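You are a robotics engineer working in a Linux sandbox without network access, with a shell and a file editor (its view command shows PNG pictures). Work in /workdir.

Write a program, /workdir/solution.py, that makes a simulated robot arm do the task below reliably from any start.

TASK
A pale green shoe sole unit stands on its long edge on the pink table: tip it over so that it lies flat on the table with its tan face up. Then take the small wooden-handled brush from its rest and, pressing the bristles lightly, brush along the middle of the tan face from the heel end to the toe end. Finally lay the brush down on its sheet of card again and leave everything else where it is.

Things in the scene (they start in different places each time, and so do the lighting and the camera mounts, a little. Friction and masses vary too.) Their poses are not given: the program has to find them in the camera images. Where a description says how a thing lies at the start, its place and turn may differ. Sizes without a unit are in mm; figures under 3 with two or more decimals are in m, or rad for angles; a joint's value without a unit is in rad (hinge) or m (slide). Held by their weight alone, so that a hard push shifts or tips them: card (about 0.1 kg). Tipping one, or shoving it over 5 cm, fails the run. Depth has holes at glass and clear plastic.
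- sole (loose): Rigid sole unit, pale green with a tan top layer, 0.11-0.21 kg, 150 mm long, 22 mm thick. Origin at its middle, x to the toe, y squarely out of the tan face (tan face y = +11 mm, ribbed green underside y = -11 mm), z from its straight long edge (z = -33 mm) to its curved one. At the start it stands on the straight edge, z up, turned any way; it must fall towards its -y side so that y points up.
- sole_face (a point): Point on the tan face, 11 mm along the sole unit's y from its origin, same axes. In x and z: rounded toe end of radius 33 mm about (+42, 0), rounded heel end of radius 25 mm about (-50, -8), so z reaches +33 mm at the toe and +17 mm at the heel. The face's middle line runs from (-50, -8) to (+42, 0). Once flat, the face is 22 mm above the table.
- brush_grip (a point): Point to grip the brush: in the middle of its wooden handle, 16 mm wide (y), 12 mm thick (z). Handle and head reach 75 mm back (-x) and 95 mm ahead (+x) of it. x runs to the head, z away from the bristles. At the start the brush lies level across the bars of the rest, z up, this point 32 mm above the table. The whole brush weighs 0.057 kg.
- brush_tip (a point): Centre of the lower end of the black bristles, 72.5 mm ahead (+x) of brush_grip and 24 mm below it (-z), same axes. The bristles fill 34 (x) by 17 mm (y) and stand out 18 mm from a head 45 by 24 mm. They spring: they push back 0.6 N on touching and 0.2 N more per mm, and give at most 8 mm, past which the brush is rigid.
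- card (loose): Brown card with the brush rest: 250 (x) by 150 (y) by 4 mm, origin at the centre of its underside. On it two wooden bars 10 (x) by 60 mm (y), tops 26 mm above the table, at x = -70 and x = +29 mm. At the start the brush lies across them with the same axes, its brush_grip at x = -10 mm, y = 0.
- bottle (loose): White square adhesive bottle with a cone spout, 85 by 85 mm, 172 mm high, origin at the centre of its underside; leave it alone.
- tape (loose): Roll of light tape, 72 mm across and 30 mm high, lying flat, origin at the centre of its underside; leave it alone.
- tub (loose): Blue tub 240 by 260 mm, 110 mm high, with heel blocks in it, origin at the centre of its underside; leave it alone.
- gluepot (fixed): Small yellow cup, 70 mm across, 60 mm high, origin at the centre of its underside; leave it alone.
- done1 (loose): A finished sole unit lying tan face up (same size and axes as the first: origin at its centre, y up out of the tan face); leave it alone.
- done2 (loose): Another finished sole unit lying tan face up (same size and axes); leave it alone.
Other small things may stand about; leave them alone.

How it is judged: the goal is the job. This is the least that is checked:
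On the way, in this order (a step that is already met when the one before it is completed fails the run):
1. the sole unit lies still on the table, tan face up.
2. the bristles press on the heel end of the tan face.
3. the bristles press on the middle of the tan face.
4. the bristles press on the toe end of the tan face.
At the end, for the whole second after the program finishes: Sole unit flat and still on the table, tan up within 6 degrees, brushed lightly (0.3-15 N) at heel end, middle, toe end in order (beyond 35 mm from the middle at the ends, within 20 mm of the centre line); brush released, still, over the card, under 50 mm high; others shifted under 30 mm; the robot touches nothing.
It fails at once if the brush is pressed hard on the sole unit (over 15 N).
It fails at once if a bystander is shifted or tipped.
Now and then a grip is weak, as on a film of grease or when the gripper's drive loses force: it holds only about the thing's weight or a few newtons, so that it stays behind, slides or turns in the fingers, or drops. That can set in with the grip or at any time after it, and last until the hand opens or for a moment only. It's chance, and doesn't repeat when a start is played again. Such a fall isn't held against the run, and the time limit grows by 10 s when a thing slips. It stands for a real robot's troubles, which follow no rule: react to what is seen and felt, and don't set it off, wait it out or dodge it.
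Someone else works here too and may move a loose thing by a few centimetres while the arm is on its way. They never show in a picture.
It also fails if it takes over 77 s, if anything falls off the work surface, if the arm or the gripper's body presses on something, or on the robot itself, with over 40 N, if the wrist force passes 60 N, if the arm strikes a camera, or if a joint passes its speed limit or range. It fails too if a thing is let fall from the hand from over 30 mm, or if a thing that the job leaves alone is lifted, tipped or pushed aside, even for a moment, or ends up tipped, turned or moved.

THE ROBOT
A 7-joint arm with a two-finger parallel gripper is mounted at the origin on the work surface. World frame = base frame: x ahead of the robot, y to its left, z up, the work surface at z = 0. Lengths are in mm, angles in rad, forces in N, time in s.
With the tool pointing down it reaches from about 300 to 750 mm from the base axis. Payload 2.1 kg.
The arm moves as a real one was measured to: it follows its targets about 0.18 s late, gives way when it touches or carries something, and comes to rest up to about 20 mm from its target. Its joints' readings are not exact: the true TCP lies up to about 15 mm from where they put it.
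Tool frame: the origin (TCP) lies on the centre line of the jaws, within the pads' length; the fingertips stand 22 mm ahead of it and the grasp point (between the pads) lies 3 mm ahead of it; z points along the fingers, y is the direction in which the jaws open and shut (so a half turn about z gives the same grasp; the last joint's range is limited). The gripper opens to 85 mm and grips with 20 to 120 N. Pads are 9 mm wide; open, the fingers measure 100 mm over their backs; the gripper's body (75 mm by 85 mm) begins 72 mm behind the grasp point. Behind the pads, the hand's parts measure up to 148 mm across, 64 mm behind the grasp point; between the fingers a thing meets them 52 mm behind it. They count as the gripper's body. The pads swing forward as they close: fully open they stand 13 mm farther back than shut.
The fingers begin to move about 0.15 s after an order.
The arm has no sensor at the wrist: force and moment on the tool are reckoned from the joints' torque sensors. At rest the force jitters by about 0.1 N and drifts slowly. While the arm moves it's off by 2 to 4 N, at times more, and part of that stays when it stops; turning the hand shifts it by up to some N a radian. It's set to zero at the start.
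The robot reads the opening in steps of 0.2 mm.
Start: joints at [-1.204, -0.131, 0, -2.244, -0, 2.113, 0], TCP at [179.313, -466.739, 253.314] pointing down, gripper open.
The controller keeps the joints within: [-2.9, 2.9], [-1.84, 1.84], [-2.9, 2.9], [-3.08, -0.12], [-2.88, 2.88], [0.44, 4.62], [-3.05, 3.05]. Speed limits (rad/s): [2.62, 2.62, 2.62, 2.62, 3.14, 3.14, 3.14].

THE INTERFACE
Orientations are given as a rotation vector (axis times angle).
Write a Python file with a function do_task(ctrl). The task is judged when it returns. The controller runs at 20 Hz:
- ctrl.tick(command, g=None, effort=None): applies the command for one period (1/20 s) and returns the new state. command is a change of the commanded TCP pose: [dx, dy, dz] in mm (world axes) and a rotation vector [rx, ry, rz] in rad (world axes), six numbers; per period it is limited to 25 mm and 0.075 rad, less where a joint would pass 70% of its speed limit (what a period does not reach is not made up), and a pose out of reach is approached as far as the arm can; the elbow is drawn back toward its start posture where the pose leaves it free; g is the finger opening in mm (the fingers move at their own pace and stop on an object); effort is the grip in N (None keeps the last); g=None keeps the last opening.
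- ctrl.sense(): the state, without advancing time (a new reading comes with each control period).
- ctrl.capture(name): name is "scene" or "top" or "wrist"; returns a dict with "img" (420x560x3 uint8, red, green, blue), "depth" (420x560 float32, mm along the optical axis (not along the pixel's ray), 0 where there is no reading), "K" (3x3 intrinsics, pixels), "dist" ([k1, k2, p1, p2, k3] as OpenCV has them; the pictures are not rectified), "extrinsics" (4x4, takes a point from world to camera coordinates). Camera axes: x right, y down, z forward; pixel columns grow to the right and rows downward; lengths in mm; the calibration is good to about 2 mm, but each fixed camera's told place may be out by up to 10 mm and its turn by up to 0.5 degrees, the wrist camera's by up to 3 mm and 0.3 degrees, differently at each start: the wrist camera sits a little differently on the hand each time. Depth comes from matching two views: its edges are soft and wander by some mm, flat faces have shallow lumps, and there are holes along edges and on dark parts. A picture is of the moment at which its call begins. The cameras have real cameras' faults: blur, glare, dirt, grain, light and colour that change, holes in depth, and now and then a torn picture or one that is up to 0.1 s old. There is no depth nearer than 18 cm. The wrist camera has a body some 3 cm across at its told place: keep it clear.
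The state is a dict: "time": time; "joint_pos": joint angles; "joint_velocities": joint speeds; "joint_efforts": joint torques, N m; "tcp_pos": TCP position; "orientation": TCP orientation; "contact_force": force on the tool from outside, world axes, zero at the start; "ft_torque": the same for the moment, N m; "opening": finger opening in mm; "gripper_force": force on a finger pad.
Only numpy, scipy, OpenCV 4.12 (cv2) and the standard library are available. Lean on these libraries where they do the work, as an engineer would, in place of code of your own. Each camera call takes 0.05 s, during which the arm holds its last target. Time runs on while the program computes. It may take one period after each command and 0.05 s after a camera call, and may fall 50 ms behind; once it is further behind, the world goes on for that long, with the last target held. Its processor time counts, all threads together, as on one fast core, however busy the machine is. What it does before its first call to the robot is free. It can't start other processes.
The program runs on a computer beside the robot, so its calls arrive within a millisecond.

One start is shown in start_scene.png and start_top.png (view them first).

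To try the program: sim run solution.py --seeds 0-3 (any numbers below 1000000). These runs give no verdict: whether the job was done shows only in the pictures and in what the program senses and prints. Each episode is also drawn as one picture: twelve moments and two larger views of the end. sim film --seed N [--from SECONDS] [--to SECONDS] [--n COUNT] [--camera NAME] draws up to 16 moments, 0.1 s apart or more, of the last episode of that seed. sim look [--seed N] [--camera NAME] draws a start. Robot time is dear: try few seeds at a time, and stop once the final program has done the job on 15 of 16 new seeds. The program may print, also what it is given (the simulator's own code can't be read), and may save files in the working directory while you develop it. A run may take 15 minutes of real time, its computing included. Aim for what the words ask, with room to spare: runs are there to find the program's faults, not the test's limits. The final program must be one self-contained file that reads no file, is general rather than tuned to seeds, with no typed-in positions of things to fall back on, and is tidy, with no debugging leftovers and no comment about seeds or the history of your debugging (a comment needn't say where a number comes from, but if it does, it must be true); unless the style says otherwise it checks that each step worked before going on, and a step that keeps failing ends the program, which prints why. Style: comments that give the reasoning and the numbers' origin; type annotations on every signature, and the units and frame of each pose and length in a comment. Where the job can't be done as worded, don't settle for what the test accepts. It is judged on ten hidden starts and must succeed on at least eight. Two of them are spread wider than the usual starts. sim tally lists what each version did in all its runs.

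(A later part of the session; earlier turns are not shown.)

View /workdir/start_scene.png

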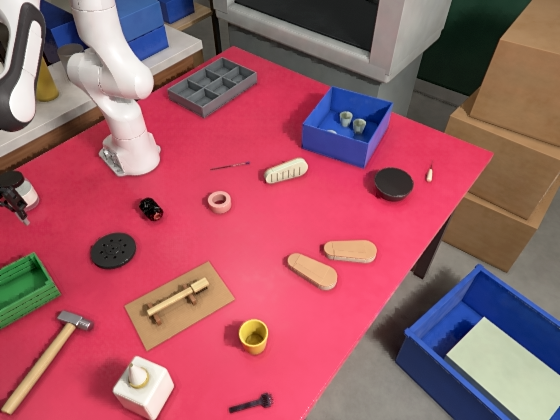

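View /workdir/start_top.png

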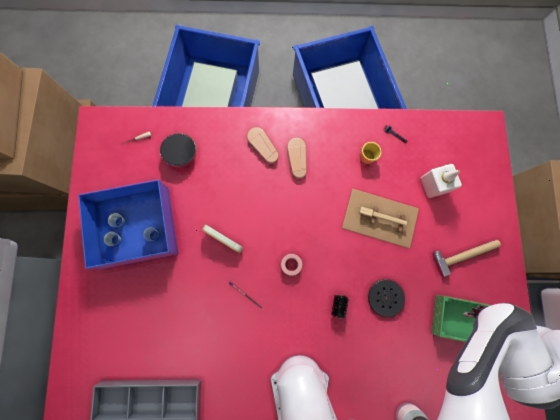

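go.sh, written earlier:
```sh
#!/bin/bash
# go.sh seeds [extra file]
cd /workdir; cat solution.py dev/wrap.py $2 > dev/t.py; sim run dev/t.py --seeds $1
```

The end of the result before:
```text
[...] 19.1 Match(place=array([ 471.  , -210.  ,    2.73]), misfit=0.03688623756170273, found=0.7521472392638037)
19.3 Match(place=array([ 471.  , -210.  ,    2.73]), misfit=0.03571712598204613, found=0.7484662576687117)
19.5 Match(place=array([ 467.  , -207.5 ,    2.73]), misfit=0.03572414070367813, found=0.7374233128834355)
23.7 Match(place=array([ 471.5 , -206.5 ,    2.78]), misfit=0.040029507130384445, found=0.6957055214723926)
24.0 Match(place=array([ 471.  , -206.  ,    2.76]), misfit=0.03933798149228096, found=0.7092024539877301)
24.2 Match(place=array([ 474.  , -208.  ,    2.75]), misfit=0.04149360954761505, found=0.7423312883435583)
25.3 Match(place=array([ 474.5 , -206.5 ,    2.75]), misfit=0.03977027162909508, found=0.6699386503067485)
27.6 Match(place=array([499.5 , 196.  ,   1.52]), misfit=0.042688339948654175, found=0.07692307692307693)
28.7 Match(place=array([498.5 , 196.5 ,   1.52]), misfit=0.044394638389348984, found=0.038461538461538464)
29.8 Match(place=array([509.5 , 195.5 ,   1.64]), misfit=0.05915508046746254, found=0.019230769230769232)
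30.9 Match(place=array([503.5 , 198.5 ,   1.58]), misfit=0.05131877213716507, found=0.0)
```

```bash
cd /workdir; dev/go.sh 0-3
```

```text
seed 0: ran (18.96 s, 1.16 s of it while the program computed)
  peaks (forces smoothed over 0.04 s; joint_speed as a share of its limit): {'wrist_N': 2.4, 'joint_speed': 0.35}
  printed:
      0.7 survey [641.5  229.     3.21] [ 496.03 -168.16    1.74]
      0.7 tip_sole
      4.9    STANDING_SOLE [647.5  227.5    3.18] mis 0.06 found 0.82 floor 10.1
      6.0    STANDING_SOLE [648.   229.     3.19] mis 0.08 found 0.81 floor 10.3
     10.1    FLAT_SOLE [645.96 270.97   3.19] mis 0.03 found 0.93 floor 11.0
     10.1 find_brush
     13.1    brush (array([ 497.91, -178.48,    1.77]), 32.2, -0.0, 0) [(0.83, 0.03), (0.75, 0.06), (0.74, 0.08)]
     13.1 grasp
     14.6    head [-3.38  1.94  0.54] pitch -0.012 tipz 8.6 open 50.0
     16.9    head [ 0.33  0.12 -0.38] pitch -0.011 tipz 8.5 open 12.9
     17.5 brush_sole
     17.5    head [-0.13 -0.01  0.02] pitch -0.015 tipz 26.1 open 12.9
     17.7    choose None of 24 False
    stopped: no room or no reach to brush the sole
     17.7 squeeze []
    dz []
    data/r_82764.pkl
seed 1: stopped at 41.87 s: the program stopped with an error, or used up its computing time (41.87 s, 1.87 s of it while the program computed)
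  peaks (forces smoothed over 0.04 s; joint_speed as a share of its limit): {'wrist_N': 3.59, 'joint_speed': 0.71}
  printed:
    Traceback (most recent call last):
      File "/workdir/dev/t.py", line 1260, in do_task
        print(fn);_pk.dump((L,C,E),open(fn,'wb'))
                  ~~~~~~~~^^^^^^^^^^^^^^^^^^^^^^^
    OSError: [Errno 27] File too large
      0.8 survey [ 451.47 -228.85    2.83] [488.27 217.18   1.5 ]
      0.8 tip_sole
      3.2    STANDING_SOLE [ 458.97 -250.85    2.83] mis 0.06 found 0.87 floor 9.9
      4.3    STANDING_SOLE [ 461.47 -249.85    2.84] mis 0.06 found 0.87 floor 9.6
      8.6    FLAT_SOLE [ 475.32 -207.92    2.8 ] mis 0.03 found 0.93 floor 10.3
      8.6 find_brush
     11.1    brush (array([500.07, 206.18,   1.53]), 32.1, -0.0, 0) [(0.88, 0.03), (0.81, 0.06), (0.74, 0.09)]
     11.1 grasp
     12.6    head [-11.95  -0.36   0.57] pitch 0.001 tipz 8.6 open 50.0
     12.6 find_brush
     14.8    brush (array([499.31, 201.68,   1.54]), 32.2, -0.01, 0) [(0.85, 0.02), (0.77, 0.06), (0.81, 0.09)]
     14.8 grasp
     16.3    head [-5.41 -1.65  0.8 ] pitch -0.009 tipz 8.5 open 50.0
     18.4    head [-0.44  1.31 -1.16] pitch -0.016 tipz 8.4 open 12.7
     19.0 brush_sole
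     19.1    head [-0.03  0.19 -0.17] pitch -0.013 tipz 22.5 open 12.7
     19.2    choose 22 of 24 30
     23.4    FLAT_SOLE [ 487.82 -202.92    2.75] mis 0.04 found 0.57 floor 8.5
     23.4    head [ 0.04  0.26 -0.15] pitch -0.013 tipz 71.8 open 12.7
     25.1    FLAT_SOLE [ 484.32 -202.92    2.82] mis 0.04 found 0.80 floor 9.0
     25.1    head [-0.07  0.22 -0.11] pitch -0.014 tipz 32.8 open 12.7
     25.1 stroke
     31.9    FLAT_SOLE [ 488.82 -203.42    2.79] mis 0.04 found 0.59 floor 8.7
     31.9 lay_down
     32.1    head [-0.02  0.18 -0.13] pitch -0.017 tipz 66.2 open 12.7
     35.8    EMPTY_REST [499.57 196.18   1.54] mis 0.03 found 0.40 floor 6.7
     35.8    head [-0.06 -0.01 -0.11] pitch -0.014 tipz 81.4 open 12.7
     39.6 find_brush
     41.9    brush (array([497.41, 197.19,   1.59]), 32.2, -0.0, 0) [(0.83, 0.03), (0.73, 0.06), (0.71, 0.08)]
    done: sole tipped and brushed, brush back on its card
     41.9 squeeze [-12.6 -13.  -11.   -1.1   1.1   1.2   2.7   2.8   3.7   6.1   5.5   5.5   5.4   4.6   4.3   3.9   3.7   3.6   3.4   3.4   3.4   3.3]
    dz [-0.2 -0.2  1.6 -0.2  0.4  0.5  0.6  0.6  0.7  2.8  1.3  1.2  1.2  0.9  0.9  0.8  0.8  0.8  0.8  0.8  0.8  0.8]
    data/r_9319.pkl
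seed 2: stopped at 39.76 s: the program stopped with an error, or used up its computing time (39.76 s, 1.66 s of it while the program computed)
  peaks (forces smoothed over 0.04 s; joint_speed as a share of its limit): {'wrist_N': 3.1, 'joint_speed': 0.62}; upsets: ['sole was moved 19 mm at 3.3 s']
  printed:
    Traceback (most recent call last):
      File "/workdir/dev/t.py", line 1260, in do_task
        print(fn);_pk.dump((L,C,E),open(fn,'wb'))
                  ~~~~~~~~^^^^^^^^^^^^^^^^^^^^^^^
    OSError: [Errno 27] File too large
      0.8 survey [522.92 261.56   4.09] [531.89 -56.19   1.24]
      0.8 tip_sole
      4.8    STANDING_SOLE [539.92 249.56   4.11] mis 0.06 found 0.80 floor 7.1
      6.0    STANDING_SOLE [540.42 248.56   4.12] mis 0.06 found 0.71 floor 7.8
     10.2    FLAT_SOLE [501.19 278.53   4.06] mis 0.04 found 0.94 floor 7.7
     10.2 find_brush
     12.6    brush (array([532.29, -59.2 ,   1.26]), 32.4, -0.01, 0) [(0.86, 0.03), (0.8, 0.07), (0.77, 0.08)]
     12.6 grasp
     14.1    head [-10.29  -0.04   0.77] pitch -0.007 tipz 8.9 open 50.0
     14.1 find_brush
     16.2    brush (array([530.87, -63.77,   1.27]), 32.3, -0.01, 0) [(0.88, 0.03), (0.79, 0.07), (0.8, 0.1)]
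     16.2 grasp
     17.7    head [-4.93 -1.44  0.88] pitch -0.011 tipz 8.9 open 50.0
     19.9    head [-0.28  0.02 -1.63] pitch -0.005 tipz 8.7 open 12.9
     20.5 brush_sole
     20.5    head [-0.03  0.13 -0.08] pitch -0.009 tipz 22.5 open 12.9
     23.1    FLAT_SOLE [507.19 281.53   4.06] mis 0.05 found 0.45 floor 4.9
     23.1    head [ 0.23 -0.07 -0.08] pitch -0.007 tipz 70.8 open 12.9
     25.1    FLAT_SOLE [504.69 288.03   4.02] mis 0.03 found 0.29 floor 5.4
     25.1    head [ 0.5   0.3  -0.16] pitch -0.008 tipz 32.7 open 12.9
     25.1 stroke
     31.8    FLAT_SOLE [510.69 287.03   4.02] mis 0.05 found 0.37 floor 4.9
     31.8 lay_down
     32.0    head [0.06 0.14 0.03] pitch -0.011 tipz 74.1 open 12.9
     33.7    EMPTY_REST [529.79 -67.2    1.26] mis 0.04 found 0.43 floor 3.4
     33.8    head [0.22 0.03 0.07] pitch -0.004 tipz 78.6 open 12.9
     37.5 find_brush
     39.8    brush (array([527.56, -64.82,   1.28]), 32.3, 0.0, 0) [(0.85, 0.03), (0.77, 0.06), (0.68, 0.07)]
    done: sole tipped and brushed, brush back on its card
     39.8 squeeze [-13.1 -12.6 -10.2  -4.3   0.9   1.    2.3   3.1   3.    6.    6.1   5.9   5.6   5.3   4.8   4.6   4.2   4.1   4.    3.8   3.7   3.7]
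    dz [-0.1 -0.1  0.6 -0.1  0.5  0.4  0.5  0.8  0.8  2.1  2.5  2.1  1.8  1.5  1.2  1.1  1.1  1.   1.1  1.1  1.   1. ]
    data/r_27818.pkl
seed 3: ran (46.48 s, 1.68 s of it while the program computed)
  peaks (forces smoothed over 0.04 s; joint_speed as a share of its limit): {'wrist_N': 2.88, 'joint_speed': 0.6}; upsets: ['sole was moved 25 mm at 1.8 s']
  printed:
      0.8 survey [ 557.06 -237.92    0.18] [620.65  94.09   1.34]
      0.8 tip_sole
      3.4    STANDING_SOLE [ 547.56 -220.92    0.2 ] mis 0.03 found 0.85 floor 9.9
      3.5    choose 23 of 24 29
      7.4    STANDING_SOLE [ 551.56 -222.42    0.21] mis 0.07 found 0.85 floor 9.5
     11.5    FLAT_SOLE [ 557.67 -265.07    0.2 ] mis 0.03 found 0.93 floor 10.1
     11.6 find_brush
     15.8    brush (array([626.76,  96.88,   1.35]), 32.3, 0.0, 0) [(0.87, 0.03), (0.79, 0.07), (0.67, 0.08)]
     15.8 grasp
     17.4    head [-3.82 -1.95  0.18] pitch -0.001 tipz 8.7 open 50.0
     19.5    head [ 0.09 -0.02 -0.33] pitch -0.003 tipz 8.7 open 12.9
     20.1 brush_sole
     20.1    head [ 0.2   0.08 -0.1 ] pitch -0.001 tipz 25.5 open 12.9
     20.3    choose 17 of 24 8
     25.7    FLAT_SOLE [ 559.67 -255.07    0.2 ] mis 0.04 found 0.50 floor 8.7
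     25.7    head [ 0.24  0.07 -0.09] pitch -0.003 tipz 74.0 open 12.9
     27.3    FLAT_SOLE [ 563.67 -252.57    0.17] mis 0.04 found 0.71 floor 7.7
     27.3    head [-0.73 -0.01 -0.13] pitch -0.002 tipz 38.0 open 12.9
     27.3 stroke
     34.0    FLAT_SOLE [ 561.17 -255.07    0.2 ] mis 0.04 found 0.48 floor 9.0
     34.0 lay_down
     34.2    head [ 0.49  0.05 -0.1 ] pitch -0.004 tipz 72.1 open 12.9
     39.2    EMPTY_REST [626.76  94.88   1.34] mis 0.03 found 0.55 floor 7.3
     39.2    head [-0.78  0.08 -0.13] pitch -0.007 tipz 80.4 open 12.9
     43.0 find_brush
     45.1    brush (array([624.96,  99.54,   1.38]), 32.3, -0.0, 0) [(0.83, 0.03), (0.74, 0.06), (0.72, 0.08)]
    done: sole tipped and brushed, brush back on its card
     45.1 squeeze [-16.  -16.1 -12.8  -2.    0.7   1.3   2.1   2.9   2.5   3.2   4.5   4.    4.5   4.5   4.5   4.6   4.6   4.5   4.6   4.6   4.7   4.8]
    dz [-0.1 -0.1 -0.1 -0.1  0.5  0.6  0.6  0.6  0.6  0.7  0.8  0.7  0.8  0.7  0.7  0.8  0.8  0.8  0.8  0.8  0.8  0.8]
    data/r_78169.pkl
seed 0 drawn, picture: /workdir/pics/film_7_0.png
seed 1 drawn, picture: /workdir/pics/film_7_1.png
seed 2 drawn, picture: /workdir/pics/film_7_2.png
seed 3 drawn, picture: /workdir/pics/film_7_3.png
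4 run
```

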